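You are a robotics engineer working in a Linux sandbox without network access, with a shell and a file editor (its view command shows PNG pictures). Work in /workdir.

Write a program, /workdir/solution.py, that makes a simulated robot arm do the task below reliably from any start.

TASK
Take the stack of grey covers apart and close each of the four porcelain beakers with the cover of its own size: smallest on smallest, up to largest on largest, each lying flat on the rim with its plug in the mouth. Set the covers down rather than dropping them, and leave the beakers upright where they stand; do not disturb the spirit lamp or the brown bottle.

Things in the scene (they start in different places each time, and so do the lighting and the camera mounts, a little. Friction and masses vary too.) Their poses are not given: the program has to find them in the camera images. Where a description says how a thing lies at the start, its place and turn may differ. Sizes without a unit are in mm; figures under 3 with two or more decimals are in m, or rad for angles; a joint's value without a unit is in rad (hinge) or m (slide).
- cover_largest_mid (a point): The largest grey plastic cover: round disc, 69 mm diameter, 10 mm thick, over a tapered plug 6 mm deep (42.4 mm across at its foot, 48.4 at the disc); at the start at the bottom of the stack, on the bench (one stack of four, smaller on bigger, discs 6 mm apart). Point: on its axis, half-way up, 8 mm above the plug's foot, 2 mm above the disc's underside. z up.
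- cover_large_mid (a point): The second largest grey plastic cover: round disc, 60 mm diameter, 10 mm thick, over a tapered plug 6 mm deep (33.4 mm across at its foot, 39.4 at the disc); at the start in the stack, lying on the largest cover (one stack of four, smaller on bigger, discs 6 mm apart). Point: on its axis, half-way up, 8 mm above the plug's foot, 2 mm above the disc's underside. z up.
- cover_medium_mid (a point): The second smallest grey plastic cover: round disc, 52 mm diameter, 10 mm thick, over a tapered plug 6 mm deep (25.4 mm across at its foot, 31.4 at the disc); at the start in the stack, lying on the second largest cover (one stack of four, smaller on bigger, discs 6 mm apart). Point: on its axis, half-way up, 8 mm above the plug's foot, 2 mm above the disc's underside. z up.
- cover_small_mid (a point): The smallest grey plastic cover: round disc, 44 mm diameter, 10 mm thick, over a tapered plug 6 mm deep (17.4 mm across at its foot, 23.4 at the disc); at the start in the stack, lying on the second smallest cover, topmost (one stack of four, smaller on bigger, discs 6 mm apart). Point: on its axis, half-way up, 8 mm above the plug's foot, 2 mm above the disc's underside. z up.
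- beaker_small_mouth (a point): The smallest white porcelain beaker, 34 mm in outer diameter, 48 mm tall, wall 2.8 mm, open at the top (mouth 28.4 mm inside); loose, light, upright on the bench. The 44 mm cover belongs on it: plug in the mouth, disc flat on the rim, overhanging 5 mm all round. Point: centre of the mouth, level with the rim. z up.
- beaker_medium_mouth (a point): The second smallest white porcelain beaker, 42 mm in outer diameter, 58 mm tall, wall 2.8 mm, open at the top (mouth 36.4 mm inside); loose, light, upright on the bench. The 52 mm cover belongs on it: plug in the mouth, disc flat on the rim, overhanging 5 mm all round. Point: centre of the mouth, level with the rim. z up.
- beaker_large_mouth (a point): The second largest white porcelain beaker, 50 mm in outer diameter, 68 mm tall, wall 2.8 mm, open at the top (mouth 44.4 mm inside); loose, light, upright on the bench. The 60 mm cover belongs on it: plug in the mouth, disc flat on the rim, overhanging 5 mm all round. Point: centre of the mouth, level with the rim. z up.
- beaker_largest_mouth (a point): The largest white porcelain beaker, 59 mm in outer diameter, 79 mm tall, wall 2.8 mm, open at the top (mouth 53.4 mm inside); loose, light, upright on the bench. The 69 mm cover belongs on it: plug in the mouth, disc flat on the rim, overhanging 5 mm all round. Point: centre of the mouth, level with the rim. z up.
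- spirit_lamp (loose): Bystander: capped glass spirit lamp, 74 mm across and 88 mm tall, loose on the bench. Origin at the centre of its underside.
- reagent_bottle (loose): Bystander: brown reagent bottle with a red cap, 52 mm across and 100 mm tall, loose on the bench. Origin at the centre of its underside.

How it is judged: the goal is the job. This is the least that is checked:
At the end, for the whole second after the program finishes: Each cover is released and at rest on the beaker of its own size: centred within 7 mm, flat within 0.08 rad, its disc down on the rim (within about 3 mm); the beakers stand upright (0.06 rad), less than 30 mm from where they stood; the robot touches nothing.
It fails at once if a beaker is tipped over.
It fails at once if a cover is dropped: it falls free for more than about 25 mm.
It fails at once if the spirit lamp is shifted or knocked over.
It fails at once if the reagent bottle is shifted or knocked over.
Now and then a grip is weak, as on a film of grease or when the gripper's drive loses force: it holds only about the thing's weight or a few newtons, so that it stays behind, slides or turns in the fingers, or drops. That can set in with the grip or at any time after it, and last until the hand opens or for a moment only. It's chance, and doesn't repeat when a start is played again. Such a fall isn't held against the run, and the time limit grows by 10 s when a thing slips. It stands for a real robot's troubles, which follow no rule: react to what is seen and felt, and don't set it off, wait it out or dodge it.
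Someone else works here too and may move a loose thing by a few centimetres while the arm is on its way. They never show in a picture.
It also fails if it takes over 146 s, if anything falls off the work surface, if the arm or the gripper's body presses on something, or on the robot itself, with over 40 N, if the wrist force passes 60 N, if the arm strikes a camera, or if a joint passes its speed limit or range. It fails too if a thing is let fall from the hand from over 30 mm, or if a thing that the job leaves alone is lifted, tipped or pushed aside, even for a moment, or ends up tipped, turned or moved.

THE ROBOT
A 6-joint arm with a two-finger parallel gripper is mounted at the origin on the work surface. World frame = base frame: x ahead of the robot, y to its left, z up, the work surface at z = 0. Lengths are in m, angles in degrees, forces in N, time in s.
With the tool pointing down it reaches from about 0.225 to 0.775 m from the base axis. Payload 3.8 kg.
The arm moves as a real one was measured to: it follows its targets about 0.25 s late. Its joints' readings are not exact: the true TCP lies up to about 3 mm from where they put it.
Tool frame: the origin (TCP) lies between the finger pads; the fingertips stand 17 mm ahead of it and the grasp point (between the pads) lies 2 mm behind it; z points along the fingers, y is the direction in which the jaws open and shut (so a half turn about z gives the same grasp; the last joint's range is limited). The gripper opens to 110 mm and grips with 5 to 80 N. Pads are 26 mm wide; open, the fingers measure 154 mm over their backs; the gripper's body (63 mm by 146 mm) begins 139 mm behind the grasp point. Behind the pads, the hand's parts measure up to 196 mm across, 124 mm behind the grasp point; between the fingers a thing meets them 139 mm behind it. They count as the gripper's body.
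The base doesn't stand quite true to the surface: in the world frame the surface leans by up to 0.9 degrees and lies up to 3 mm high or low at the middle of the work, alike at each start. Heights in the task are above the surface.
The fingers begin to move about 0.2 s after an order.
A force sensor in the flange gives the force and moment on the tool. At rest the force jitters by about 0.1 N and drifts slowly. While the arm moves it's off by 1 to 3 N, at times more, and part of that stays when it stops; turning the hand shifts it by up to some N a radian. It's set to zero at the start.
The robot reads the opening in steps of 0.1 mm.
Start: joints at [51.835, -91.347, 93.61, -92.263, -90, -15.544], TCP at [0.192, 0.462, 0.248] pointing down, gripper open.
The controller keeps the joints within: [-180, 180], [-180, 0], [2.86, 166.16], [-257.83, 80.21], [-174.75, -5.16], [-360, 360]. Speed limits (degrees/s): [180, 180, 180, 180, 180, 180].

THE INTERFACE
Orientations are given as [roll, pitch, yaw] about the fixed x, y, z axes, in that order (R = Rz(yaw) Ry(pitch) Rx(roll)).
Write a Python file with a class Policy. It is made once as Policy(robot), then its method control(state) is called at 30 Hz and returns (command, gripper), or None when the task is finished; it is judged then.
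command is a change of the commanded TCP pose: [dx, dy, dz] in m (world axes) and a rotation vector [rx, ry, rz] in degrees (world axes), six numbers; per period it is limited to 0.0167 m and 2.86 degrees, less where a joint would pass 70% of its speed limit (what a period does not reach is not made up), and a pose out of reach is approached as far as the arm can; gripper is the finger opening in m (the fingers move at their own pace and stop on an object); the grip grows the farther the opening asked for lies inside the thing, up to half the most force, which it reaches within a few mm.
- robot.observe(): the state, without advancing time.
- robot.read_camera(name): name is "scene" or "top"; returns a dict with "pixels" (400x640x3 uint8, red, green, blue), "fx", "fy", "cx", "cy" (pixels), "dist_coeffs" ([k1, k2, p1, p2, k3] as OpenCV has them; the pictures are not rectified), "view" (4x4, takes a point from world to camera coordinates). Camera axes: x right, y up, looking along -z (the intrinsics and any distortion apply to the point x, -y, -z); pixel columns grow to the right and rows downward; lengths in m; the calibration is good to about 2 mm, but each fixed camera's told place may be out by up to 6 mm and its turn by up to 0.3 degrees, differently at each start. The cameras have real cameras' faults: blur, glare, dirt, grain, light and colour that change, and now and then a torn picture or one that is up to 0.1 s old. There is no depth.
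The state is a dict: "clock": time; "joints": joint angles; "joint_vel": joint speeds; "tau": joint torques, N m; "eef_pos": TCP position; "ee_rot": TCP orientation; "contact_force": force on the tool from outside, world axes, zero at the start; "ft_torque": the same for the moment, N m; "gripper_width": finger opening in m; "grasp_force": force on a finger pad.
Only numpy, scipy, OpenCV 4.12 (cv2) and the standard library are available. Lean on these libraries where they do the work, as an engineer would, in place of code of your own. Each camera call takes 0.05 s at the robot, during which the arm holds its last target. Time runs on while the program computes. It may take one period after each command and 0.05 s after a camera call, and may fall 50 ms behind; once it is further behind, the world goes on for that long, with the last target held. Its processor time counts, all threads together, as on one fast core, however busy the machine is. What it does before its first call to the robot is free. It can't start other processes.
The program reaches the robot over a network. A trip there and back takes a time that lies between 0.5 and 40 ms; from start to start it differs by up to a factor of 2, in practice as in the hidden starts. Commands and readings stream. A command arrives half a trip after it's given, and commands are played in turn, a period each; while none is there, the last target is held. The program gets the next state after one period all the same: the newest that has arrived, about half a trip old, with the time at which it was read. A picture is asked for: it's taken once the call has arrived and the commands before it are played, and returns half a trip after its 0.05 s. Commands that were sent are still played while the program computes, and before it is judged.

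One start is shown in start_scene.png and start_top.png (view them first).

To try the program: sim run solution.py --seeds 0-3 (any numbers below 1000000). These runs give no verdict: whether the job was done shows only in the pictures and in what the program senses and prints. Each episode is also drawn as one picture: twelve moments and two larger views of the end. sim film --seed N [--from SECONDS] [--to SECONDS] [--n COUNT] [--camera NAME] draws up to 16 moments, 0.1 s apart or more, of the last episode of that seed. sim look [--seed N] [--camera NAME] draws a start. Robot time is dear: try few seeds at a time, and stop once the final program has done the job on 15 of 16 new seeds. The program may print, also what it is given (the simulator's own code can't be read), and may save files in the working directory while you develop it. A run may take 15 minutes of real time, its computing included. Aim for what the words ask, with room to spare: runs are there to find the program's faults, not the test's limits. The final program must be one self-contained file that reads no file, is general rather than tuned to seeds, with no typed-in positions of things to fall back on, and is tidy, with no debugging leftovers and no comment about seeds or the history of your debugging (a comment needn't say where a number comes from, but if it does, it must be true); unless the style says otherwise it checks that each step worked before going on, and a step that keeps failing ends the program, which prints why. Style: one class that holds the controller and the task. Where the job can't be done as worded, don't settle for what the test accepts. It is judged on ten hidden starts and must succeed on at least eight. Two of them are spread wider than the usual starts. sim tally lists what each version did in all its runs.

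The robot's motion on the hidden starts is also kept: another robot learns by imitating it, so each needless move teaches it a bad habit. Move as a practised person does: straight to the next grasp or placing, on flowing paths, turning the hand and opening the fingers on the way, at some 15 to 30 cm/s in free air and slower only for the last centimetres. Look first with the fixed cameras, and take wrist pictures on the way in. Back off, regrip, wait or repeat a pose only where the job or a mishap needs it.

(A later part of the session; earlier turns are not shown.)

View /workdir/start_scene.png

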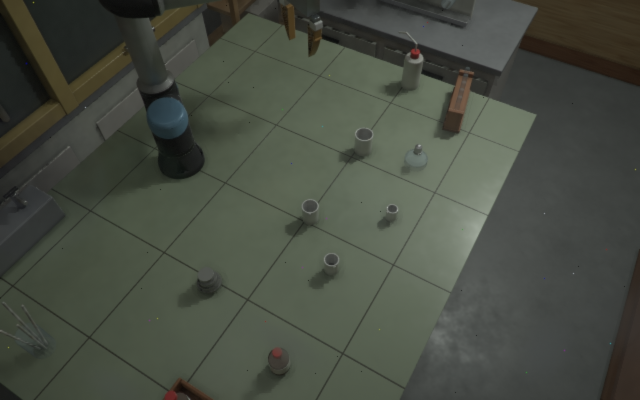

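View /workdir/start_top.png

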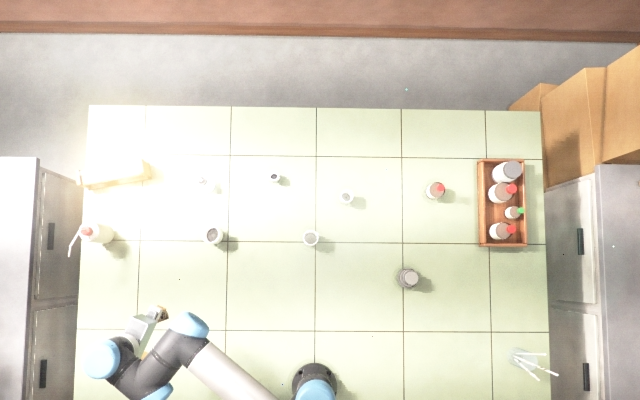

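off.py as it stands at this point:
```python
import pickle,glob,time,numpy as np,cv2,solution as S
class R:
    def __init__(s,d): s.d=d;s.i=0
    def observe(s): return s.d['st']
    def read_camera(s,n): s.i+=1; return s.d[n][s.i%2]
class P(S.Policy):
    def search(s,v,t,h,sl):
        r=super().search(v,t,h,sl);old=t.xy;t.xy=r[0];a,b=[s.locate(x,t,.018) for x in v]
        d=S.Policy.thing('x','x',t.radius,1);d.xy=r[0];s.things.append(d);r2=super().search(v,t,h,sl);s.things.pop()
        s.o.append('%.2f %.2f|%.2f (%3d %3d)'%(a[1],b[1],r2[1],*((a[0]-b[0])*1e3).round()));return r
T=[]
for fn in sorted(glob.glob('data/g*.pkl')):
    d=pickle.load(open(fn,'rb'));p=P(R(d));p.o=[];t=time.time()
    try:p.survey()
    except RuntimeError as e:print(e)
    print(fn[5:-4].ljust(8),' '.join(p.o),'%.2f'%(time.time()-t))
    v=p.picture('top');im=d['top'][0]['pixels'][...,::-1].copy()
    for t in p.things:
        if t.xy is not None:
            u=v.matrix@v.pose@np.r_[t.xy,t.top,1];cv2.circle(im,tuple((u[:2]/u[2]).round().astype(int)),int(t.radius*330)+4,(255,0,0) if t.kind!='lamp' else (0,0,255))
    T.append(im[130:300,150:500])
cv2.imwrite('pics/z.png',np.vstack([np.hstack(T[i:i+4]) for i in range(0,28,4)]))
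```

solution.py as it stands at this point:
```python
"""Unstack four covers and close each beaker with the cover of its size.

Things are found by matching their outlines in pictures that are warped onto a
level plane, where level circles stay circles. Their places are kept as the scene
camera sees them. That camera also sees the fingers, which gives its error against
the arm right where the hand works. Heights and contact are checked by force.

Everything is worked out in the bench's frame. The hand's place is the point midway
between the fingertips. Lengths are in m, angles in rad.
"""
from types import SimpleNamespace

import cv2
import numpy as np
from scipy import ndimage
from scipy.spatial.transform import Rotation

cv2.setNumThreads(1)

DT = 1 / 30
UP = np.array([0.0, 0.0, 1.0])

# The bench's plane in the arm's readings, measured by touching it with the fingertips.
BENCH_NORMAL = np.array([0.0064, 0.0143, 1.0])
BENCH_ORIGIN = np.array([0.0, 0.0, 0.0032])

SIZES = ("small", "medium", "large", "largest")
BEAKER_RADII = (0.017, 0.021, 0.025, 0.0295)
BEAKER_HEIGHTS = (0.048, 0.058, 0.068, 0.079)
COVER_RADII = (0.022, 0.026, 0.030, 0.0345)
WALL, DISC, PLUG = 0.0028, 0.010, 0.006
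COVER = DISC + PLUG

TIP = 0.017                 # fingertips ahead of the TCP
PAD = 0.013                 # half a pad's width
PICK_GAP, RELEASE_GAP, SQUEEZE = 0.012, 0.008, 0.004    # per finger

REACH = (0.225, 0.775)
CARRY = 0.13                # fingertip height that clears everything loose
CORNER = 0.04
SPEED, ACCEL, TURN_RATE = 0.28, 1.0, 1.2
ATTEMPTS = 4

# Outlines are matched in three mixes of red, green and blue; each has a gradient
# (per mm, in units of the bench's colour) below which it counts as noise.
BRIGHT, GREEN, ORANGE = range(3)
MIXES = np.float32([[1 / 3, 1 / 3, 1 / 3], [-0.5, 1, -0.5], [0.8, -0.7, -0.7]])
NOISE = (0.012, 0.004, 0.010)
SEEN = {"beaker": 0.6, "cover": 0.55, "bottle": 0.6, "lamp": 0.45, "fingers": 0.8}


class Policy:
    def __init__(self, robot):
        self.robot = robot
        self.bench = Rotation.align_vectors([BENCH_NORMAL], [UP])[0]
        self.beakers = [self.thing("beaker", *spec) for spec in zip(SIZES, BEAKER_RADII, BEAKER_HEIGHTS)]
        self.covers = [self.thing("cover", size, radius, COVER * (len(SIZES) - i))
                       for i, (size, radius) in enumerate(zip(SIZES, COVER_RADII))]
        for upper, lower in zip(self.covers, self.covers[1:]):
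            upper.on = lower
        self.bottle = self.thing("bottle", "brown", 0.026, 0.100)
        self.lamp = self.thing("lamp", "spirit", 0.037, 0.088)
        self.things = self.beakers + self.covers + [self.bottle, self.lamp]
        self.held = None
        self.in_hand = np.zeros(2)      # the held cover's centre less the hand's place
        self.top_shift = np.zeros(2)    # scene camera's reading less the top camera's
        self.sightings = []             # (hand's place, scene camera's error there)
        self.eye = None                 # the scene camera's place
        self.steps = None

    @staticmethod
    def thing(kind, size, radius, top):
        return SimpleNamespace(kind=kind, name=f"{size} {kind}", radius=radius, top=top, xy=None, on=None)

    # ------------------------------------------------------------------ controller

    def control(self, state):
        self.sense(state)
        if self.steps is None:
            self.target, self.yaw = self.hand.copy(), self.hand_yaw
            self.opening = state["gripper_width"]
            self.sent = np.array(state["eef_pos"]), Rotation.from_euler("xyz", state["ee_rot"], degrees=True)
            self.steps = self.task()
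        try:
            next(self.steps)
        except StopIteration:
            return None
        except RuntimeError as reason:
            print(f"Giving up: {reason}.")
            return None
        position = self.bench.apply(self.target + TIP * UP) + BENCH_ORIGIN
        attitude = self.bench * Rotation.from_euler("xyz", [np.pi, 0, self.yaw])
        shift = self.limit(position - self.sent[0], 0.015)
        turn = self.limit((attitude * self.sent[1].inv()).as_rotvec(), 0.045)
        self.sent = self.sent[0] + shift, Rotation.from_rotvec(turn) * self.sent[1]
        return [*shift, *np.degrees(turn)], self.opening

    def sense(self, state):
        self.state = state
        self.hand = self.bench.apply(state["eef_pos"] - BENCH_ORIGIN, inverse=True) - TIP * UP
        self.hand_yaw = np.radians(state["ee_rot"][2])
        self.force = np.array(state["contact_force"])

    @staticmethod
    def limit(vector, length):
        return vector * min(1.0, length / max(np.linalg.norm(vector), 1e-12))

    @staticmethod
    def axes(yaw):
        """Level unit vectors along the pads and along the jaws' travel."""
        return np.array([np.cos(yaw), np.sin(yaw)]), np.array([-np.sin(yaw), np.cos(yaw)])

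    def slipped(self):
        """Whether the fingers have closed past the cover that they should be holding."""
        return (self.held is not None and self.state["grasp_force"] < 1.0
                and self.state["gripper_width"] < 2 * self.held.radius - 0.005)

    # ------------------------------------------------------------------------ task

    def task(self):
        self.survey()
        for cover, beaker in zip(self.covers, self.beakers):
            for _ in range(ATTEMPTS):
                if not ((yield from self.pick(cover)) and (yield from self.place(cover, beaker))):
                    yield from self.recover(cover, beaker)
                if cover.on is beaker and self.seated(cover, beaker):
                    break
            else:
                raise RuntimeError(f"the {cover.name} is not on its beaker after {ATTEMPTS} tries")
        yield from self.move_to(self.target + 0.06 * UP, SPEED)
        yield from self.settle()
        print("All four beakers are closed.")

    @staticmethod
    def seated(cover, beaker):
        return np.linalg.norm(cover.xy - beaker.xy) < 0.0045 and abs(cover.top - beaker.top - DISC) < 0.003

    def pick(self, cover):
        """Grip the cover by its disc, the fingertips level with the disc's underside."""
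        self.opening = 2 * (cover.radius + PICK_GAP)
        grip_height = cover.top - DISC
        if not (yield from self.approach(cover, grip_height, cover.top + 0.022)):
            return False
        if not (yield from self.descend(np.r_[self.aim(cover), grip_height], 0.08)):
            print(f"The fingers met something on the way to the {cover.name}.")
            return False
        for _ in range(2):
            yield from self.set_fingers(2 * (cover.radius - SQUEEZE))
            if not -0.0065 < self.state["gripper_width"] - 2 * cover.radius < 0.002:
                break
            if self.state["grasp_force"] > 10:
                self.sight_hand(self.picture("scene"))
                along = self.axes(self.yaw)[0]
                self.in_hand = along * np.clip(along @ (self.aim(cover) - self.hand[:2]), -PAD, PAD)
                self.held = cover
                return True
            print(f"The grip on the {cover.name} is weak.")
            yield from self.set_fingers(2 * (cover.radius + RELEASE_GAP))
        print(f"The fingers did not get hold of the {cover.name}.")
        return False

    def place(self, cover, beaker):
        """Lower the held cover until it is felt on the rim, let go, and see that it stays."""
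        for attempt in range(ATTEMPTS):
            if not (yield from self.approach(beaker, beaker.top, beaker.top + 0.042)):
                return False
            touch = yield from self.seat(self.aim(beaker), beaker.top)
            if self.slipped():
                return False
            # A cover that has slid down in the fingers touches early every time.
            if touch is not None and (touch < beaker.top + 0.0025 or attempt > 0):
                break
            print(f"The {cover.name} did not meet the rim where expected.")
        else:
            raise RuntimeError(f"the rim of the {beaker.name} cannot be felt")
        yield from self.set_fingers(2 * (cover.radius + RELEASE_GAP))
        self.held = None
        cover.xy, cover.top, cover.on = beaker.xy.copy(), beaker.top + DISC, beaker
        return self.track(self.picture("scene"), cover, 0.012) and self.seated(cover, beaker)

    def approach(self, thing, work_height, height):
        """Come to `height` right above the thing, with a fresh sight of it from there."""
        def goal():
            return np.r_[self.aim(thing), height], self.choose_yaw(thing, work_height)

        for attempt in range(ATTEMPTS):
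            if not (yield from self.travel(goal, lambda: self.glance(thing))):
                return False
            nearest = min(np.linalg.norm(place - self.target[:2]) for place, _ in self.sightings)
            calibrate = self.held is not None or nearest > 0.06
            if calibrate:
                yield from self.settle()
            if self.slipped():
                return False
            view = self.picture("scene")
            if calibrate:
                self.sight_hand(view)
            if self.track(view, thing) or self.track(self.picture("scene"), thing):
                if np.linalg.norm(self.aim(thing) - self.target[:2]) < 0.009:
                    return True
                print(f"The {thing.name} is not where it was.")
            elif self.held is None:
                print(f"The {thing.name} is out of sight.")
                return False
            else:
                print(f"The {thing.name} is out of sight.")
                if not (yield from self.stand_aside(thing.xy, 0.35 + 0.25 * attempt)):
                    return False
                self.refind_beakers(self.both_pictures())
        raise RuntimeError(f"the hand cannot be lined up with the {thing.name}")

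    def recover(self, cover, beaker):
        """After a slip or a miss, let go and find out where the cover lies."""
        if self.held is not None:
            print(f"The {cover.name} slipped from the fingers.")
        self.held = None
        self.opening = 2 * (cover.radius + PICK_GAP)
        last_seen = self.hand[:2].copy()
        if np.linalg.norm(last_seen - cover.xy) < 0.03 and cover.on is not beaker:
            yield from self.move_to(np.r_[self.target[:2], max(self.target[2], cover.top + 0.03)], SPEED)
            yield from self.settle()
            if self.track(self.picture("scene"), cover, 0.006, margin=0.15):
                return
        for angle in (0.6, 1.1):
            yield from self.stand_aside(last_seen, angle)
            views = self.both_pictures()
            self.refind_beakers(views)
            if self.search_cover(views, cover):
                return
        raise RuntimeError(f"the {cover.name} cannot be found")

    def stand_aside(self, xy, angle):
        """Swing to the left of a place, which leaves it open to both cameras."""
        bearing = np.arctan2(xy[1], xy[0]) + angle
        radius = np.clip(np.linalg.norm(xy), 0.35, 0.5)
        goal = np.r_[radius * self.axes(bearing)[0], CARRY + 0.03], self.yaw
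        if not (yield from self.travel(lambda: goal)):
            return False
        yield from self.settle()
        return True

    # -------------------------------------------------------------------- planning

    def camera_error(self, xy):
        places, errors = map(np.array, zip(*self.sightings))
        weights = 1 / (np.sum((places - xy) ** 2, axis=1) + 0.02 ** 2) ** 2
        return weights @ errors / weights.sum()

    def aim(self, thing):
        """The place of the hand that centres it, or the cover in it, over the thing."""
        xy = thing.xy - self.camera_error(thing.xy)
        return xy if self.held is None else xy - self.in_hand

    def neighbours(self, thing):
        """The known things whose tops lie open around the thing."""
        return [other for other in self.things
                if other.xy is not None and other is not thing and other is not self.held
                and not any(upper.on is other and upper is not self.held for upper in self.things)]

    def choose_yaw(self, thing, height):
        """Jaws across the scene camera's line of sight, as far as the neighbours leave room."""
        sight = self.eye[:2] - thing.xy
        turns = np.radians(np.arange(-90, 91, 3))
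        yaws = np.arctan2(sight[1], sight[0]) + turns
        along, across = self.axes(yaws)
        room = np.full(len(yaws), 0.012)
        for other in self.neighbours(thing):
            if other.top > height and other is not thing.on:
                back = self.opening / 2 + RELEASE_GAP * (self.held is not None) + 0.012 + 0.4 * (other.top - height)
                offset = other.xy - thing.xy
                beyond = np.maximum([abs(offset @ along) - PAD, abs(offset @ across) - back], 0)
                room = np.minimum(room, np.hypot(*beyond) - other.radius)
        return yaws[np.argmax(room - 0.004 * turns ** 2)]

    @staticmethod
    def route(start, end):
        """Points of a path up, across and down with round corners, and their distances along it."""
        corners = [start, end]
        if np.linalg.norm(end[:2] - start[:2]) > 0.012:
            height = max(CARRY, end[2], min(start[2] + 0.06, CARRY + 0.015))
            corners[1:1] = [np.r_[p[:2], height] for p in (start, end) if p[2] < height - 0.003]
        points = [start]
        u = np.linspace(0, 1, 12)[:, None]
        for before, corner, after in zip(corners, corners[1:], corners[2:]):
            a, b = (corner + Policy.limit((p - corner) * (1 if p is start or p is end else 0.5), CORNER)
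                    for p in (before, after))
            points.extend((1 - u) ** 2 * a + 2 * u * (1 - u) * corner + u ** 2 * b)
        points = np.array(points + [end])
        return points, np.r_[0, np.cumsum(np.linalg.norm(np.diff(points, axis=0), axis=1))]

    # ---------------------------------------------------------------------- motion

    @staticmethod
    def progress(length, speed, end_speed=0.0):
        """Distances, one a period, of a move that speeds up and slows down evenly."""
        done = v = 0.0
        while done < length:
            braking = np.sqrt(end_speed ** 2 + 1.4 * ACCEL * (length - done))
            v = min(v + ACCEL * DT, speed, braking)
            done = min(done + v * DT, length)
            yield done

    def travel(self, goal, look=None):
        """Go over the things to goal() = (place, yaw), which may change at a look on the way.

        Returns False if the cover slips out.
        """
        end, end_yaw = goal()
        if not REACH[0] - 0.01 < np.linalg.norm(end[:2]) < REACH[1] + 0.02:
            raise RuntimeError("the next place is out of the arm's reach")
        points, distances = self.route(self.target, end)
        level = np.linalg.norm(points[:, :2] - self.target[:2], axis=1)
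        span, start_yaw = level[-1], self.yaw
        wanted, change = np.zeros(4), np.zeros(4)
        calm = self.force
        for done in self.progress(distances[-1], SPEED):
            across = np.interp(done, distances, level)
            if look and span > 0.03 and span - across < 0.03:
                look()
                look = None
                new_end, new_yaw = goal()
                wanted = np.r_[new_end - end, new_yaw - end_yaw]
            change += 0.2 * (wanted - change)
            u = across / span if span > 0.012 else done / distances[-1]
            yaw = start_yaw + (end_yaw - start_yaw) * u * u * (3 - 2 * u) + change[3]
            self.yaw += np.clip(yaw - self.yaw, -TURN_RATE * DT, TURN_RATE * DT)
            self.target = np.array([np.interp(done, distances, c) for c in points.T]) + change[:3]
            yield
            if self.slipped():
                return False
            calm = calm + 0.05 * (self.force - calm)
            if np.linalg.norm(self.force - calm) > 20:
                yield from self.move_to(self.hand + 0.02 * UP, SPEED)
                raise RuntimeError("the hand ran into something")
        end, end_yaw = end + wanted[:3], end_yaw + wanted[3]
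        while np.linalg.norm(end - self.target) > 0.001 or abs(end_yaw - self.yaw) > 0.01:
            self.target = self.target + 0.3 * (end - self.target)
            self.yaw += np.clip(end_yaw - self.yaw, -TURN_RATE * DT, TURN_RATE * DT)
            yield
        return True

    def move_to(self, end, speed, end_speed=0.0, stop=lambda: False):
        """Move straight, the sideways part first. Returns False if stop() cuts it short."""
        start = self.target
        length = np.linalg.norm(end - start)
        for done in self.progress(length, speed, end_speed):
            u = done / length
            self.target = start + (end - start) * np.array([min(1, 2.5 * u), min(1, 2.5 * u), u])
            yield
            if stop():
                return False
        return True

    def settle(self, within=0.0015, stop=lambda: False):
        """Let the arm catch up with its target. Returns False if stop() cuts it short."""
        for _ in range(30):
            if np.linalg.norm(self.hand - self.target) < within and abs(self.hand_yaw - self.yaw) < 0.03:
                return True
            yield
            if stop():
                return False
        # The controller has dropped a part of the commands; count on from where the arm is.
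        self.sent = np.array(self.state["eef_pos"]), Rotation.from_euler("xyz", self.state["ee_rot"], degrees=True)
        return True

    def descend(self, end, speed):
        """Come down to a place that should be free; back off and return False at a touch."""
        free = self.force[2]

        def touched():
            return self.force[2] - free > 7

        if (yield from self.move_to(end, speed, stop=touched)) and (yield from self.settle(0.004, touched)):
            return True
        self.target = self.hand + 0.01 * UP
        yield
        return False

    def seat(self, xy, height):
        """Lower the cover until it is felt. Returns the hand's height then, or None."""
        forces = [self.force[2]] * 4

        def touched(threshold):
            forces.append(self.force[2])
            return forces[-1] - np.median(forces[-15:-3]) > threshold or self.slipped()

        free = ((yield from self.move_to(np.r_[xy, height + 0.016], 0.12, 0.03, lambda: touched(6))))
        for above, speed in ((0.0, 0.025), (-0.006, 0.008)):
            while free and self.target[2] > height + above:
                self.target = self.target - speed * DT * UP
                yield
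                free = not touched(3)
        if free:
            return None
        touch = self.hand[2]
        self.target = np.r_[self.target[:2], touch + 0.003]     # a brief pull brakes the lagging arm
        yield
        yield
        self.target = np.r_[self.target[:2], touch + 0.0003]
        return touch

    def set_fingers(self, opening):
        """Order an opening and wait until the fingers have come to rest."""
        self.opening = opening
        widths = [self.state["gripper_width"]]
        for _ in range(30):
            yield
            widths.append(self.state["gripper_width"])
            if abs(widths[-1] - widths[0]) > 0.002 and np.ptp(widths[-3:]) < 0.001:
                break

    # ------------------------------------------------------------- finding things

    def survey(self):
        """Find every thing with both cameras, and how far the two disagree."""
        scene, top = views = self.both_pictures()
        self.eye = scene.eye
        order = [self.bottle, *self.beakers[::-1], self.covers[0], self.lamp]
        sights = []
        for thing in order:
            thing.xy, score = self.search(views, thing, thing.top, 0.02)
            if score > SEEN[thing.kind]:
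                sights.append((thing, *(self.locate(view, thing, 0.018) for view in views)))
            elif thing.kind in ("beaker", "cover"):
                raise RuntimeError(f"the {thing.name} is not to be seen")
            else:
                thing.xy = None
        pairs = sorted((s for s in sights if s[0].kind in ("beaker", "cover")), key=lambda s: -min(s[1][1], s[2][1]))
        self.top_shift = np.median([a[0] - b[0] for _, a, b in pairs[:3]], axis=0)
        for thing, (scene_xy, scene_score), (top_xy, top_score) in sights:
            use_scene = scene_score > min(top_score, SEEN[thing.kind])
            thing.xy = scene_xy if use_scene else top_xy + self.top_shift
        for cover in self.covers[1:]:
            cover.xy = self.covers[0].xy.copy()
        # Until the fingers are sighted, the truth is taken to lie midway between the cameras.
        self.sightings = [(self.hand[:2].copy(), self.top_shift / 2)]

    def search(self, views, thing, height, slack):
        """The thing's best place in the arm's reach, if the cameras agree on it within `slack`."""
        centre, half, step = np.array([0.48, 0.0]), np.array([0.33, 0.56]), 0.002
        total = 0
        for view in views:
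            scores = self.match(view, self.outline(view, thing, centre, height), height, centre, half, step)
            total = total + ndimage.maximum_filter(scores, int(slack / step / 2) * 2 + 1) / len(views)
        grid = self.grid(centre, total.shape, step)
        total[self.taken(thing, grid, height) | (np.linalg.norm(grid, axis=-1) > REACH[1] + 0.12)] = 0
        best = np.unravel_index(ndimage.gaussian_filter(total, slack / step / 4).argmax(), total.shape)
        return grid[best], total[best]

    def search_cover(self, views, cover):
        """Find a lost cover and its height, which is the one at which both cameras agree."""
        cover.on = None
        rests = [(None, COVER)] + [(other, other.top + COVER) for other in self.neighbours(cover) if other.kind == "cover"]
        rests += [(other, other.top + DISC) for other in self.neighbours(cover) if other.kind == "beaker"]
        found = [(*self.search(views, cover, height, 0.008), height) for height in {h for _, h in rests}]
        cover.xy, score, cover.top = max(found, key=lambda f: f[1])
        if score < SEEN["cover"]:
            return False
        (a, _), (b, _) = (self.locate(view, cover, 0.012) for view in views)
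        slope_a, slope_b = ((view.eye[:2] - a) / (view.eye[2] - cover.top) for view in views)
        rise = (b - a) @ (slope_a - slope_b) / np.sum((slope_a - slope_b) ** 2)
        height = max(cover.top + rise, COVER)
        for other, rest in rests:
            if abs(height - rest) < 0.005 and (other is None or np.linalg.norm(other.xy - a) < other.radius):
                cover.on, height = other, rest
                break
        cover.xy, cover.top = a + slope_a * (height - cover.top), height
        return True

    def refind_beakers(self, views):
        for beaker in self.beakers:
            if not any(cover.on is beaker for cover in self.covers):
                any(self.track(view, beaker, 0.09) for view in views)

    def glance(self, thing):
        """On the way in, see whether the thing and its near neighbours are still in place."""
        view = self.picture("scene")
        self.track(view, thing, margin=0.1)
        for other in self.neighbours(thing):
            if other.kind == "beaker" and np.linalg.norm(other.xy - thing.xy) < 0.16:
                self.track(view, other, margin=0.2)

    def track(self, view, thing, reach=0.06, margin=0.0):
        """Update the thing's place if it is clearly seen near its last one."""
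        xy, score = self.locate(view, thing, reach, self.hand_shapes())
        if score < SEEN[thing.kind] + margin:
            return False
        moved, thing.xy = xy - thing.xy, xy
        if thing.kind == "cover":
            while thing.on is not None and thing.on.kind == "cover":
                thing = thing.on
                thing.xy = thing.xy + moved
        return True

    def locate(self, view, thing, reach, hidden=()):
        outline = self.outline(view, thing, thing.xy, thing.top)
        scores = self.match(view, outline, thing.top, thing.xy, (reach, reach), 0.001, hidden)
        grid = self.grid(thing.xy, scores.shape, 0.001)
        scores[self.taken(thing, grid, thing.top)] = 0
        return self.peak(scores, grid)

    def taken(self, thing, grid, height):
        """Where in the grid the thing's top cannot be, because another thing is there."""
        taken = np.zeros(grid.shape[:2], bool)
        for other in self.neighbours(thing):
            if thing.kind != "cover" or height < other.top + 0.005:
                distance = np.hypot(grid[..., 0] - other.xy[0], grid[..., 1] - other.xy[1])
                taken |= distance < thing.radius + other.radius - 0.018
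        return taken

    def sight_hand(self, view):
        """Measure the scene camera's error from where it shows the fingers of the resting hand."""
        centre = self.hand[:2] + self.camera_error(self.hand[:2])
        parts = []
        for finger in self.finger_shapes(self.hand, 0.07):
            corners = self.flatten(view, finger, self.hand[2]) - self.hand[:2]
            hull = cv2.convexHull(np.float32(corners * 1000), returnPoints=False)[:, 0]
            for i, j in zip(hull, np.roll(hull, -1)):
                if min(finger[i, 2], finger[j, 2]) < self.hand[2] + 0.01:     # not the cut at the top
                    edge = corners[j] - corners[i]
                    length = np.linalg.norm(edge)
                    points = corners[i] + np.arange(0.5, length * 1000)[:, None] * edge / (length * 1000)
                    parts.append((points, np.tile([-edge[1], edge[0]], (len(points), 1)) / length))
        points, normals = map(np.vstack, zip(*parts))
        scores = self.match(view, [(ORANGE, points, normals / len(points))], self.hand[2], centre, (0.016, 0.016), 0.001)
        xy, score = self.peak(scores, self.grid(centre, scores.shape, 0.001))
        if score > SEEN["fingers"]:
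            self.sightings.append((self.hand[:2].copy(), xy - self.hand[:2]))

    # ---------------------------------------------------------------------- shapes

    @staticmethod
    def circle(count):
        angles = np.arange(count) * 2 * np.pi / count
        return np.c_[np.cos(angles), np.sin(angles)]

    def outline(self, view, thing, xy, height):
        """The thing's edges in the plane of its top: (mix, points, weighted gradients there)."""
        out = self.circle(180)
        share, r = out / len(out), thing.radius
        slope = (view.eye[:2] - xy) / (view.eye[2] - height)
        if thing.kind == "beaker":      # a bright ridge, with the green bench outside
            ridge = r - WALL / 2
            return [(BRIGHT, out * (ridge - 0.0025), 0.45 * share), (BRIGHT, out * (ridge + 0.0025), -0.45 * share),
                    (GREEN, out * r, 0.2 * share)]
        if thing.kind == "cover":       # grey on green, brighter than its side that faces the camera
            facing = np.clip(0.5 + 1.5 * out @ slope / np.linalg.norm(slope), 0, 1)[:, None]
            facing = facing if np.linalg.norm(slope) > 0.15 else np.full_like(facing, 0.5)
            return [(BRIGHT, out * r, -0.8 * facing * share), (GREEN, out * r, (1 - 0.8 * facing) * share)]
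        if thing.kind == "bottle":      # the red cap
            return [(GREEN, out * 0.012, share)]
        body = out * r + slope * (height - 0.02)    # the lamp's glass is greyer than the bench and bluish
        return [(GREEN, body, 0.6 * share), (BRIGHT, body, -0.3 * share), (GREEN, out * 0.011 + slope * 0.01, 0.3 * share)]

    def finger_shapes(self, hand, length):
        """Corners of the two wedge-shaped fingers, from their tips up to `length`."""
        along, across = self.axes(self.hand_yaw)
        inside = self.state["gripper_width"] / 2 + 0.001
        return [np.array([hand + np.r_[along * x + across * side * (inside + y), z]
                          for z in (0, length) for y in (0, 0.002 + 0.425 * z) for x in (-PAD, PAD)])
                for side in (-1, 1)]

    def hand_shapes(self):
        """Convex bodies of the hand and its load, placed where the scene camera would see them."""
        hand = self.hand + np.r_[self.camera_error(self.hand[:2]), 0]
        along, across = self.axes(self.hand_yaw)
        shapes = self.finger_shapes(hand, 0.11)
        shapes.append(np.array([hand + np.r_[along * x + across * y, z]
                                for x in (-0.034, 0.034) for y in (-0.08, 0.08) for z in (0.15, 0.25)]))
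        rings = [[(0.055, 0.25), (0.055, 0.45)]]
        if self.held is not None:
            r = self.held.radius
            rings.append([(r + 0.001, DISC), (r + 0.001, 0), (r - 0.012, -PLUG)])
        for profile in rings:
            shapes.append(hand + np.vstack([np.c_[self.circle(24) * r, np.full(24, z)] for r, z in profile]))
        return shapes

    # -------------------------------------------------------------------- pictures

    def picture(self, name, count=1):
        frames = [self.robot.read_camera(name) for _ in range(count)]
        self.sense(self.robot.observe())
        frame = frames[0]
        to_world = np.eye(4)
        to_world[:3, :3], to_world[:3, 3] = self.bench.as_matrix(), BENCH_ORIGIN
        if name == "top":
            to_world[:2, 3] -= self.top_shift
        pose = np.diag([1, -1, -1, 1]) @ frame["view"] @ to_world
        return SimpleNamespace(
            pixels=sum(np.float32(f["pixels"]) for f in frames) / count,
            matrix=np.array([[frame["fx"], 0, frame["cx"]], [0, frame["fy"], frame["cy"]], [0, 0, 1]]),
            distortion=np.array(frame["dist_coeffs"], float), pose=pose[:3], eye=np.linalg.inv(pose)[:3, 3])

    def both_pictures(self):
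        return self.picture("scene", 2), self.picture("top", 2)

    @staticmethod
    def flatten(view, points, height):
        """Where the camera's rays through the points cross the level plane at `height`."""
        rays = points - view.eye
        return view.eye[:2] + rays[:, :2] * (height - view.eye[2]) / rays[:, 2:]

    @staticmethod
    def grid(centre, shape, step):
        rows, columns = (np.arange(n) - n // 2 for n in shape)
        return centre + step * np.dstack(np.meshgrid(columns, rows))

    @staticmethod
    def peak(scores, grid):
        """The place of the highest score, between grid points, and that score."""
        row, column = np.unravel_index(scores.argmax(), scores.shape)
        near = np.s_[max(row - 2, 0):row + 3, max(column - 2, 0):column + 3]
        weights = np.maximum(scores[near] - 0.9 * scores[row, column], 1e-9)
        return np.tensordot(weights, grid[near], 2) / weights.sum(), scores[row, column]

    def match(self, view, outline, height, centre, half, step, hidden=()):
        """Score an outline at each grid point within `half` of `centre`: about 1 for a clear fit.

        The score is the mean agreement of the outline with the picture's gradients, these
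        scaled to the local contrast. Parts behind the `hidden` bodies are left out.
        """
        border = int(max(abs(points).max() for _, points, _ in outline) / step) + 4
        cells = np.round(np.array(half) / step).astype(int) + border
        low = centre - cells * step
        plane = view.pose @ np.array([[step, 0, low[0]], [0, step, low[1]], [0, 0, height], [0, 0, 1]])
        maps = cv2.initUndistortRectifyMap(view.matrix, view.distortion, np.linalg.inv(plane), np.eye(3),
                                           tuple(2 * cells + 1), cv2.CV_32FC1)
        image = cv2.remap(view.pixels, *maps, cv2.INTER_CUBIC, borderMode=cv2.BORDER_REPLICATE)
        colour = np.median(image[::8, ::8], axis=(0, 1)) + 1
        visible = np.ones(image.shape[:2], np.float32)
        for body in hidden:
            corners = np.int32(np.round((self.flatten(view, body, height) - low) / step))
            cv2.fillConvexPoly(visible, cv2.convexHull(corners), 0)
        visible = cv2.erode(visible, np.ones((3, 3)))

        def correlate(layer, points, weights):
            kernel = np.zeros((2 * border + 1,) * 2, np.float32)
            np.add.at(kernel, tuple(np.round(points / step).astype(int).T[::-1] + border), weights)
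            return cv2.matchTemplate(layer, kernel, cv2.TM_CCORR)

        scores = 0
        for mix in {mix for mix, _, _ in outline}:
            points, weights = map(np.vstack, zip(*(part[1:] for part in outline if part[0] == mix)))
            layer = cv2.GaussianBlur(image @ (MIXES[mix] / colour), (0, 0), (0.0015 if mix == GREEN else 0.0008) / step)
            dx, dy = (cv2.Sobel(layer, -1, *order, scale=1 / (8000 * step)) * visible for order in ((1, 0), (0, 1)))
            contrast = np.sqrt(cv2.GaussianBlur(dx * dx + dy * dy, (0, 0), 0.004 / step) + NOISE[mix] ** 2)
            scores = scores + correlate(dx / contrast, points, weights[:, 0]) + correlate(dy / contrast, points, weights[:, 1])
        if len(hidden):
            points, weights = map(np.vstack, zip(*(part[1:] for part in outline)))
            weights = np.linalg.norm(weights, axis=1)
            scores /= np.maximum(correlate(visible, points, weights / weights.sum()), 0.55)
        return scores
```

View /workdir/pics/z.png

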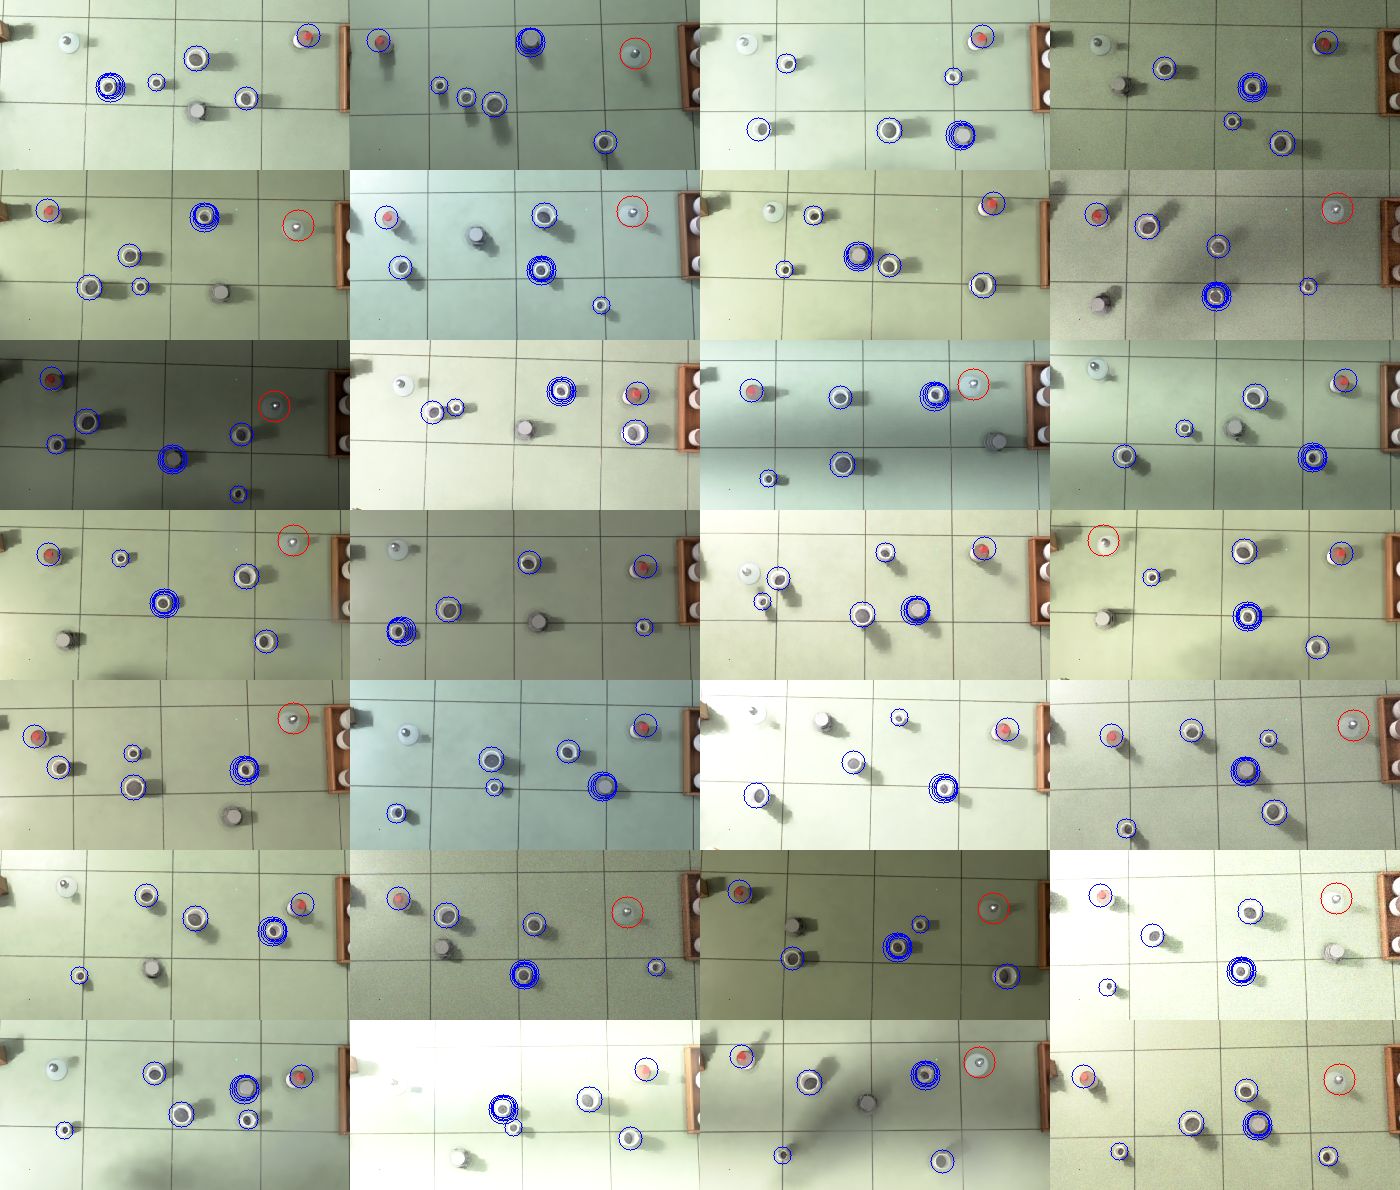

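```bash
cd /workdir; python3 - <<'E'
s=open('solution.py').read()
def rep(a,b):
    global s
    assert a in s,a
    s=s.replace(a,b)
rep('''top=top, xy=None, on=None)''','''top=top, xy=None,
                               on=None, open=kind == "beaker")''')
rep('''        cover.xy, cover.top, cover.on = beaker.xy.copy(), beaker.top + DISC, beaker
''','''        cover.xy, cover.top, cover.on, beaker.open = beaker.xy.copy(), beaker.top + DISC, beaker, False
''')
rep('''if thing.kind != "cover" or height < other.top + 0.005:''','''if thing.kind != "cover" or other.open or height < other.top + 0.005:''')
rep('''        rests = [(None, COVER)] + [(other, other.top + COVER) for other in self.neighbours(cover) if other.kind == "cover"]
        rests += [(other, other.top + DISC) for other in self.neighbours(cover) if other.kind == "beaker"]
''','''        rests = [(None, COVER)] + [(other, other.top + (COVER if other.kind == "cover" else DISC))
                                   for other in self.neighbours(cover)
                                   if other.kind in ("cover", "beaker") and not other.open]
''')
rep('''        for beaker in self.beakers:
            if not any(cover.on is beaker for cover in self.covers):
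                any(self.track(view, beaker, 0.09) for view in views)
''','''        """Update the places of the beakers, and which of them are plainly open."""
        for beaker in self.beakers:
            if not any(cover.on is beaker for cover in self.covers):
                beaker.open = any(self.track(view, beaker, 0.09, margin=0.3) for view in views)
''')
rep('''        for angle in (0.6, 1.1):
''','''        cover.xy = cover.on = None
        for angle in (0.6, 1.1):
''')
rep('''        cover.on = None
        rests''','''        rests''')
rep('''        cover.xy, score, cover.top = max(found, key=lambda f: f[1])
        if score < SEEN["cover"]:
            return False
''','''        xy, score, height = max(found, key=lambda f: f[1])
        if score < SEEN["cover"]:
            return False
        cover.xy, cover.top = xy, height
''')
rep('BRIGHT, GREEN, ORANGE = range(3)','BRIGHT, GREEN, ORANGE, BLUE = range(4)')
rep('[0.8, -0.7, -0.7]]','[0.8, -0.7, -0.7], [-1, 0, 1]]')
rep('(0.012, 0.004, 0.010)','(0.012, 0.004, 0.010, 0.004)')
rep('in three mixes','in four mixes')
rep('''        body = out * r + slope * (height - 0.02)    # the lamp's glass is greyer than the bench and bluish
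        return [(GREEN, body, 0.6 * share), (BRIGHT, body, -0.3 * share), (GREEN, out * 0.011 + slope * 0.01, 0.3 * share)]
''','''        return [(BLUE, out * r + slope * (height - 0.012), -0.7 * share),     # bluish glass, metal cap
                (GREEN, out * 0.011 + slope * 0.01, 0.3 * share)]
''')
rep('(0.0015 if mix == GREEN else 0.0008)','(0.0015 if mix in (GREEN, BLUE) else 0.0008)')
open('solution.py','w').write(s)
E
python3 off.py | cut -c1-9,130-
```

View /workdir/pics/z.png

```text
g00        3) 1.22 1.07|0.46 (  0   3) 0.27 0.83|0.33 (-10   0) 0.69
g01      -10) 1.24 1.15|0.47 (  7  -9) 0.85 0.83|0.37 ( -3   0) 0.66
g02        2) 1.27 1.20|0.47 (-11   2) 0.21 0.44|0.38 ( 22 -13) 0.67
g03        6) 1.14 1.19|0.48 (-11   8) 0.26 0.73|0.45 (-14   2) 0.69
g04        4) 1.25 1.13|0.46 ( -2   2) 1.09 0.55|0.42 (  0   1) 0.67
g05       -4) 1.10 1.22|0.45 ( -3  -3) 0.75 0.64|0.41 ( -2   0) 0.65
g06        7) 1.14 1.24|0.49 ( -3   6) 0.47 0.91|0.38 ( -4   4) 0.70
g07        5) 1.03 1.10|0.51 (  1   6) 0.94 0.53|0.46 ( -3   4) 0.66
g104371   -3) 1.19 1.17|0.44 (  9  -4) 0.97 0.76|0.39 (  1   3) 0.69
g158985    6) 1.26 1.09|0.37 (  4   5) 0.12 0.78|0.34 (-31   0) 0.69
g180672    2) 1.30 1.23|0.44 (  5   4) 1.05 0.62|0.34 (  0   5) 0.67
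g223823    4) 1.24 1.03|0.51 ( -2   3) 0.37 0.80|0.49 ( -5   1) 0.68
g267720    8) 1.14 1.19|0.49 ( -3   7) 1.10 0.46|0.37 ( -5   3) 0.68
g312648   -5) 1.24 1.15|0.43 (-13  -3) 0.54 0.84|0.42 ( -8   0) 0.68
g326559  -11) 1.26 1.14|0.47 (  6  -8) 0.75 0.83|0.32 (  0  -8) 0.71
g357758    7) 0.96 1.17|0.44 (  1   6) 0.34 0.87|0.36 ( -4   3) 0.71
g391201   -2) 1.21 1.28|0.39 ( -7  -3) 0.89 0.58|0.36 ( -7   0) 0.69
g394082    3) 1.32 1.24|0.37 (  9   2) 0.59 0.75|0.34 (  1   4) 0.73
g431427   -2) 1.21 0.95|0.40 (  6  -1) 0.11 0.49|0.32 ( -1  -7) 0.70
g486322   -5) 1.30 1.09|0.44 (  5  -4) 0.65 0.61|0.37 (  1   0) 0.70
g489562    0) 1.27 1.01|0.50 (  3  -1) 0.67 0.59|0.38 ( -2  -3) 0.68
g494788   -2) 1.13 1.12|0.45 ( -6  -4) 1.03 0.78|0.42 (-10   2) 0.71
g523127  -12) 0.94 1.30|0.52 (  3 -13) 0.84 0.82|0.40 ( -6  -1) 0.72
g524184    7) 1.32 1.09|0.46 ( -9   3) 0.99 0.34|0.40 (-11   3) 0.71
g525664   -7) 1.23 1.18|0.42 ( 10  -7) 0.56 0.91|0.33 (  4  -6) 0.69
g557284   -3) 1.16 0.86|0.37 (  1  -4) 0.59 0.19|0.26 ( -3  -7) 0.71
g570470    6) 1.13 0.87|0.45 ( -4   5) 1.01 0.49|0.35 (-11   6) 0.72
g587642   11) 1.23 1.16|0.43 (  7  11) 1.04 0.40|0.37 (  3   8) 0.75
```

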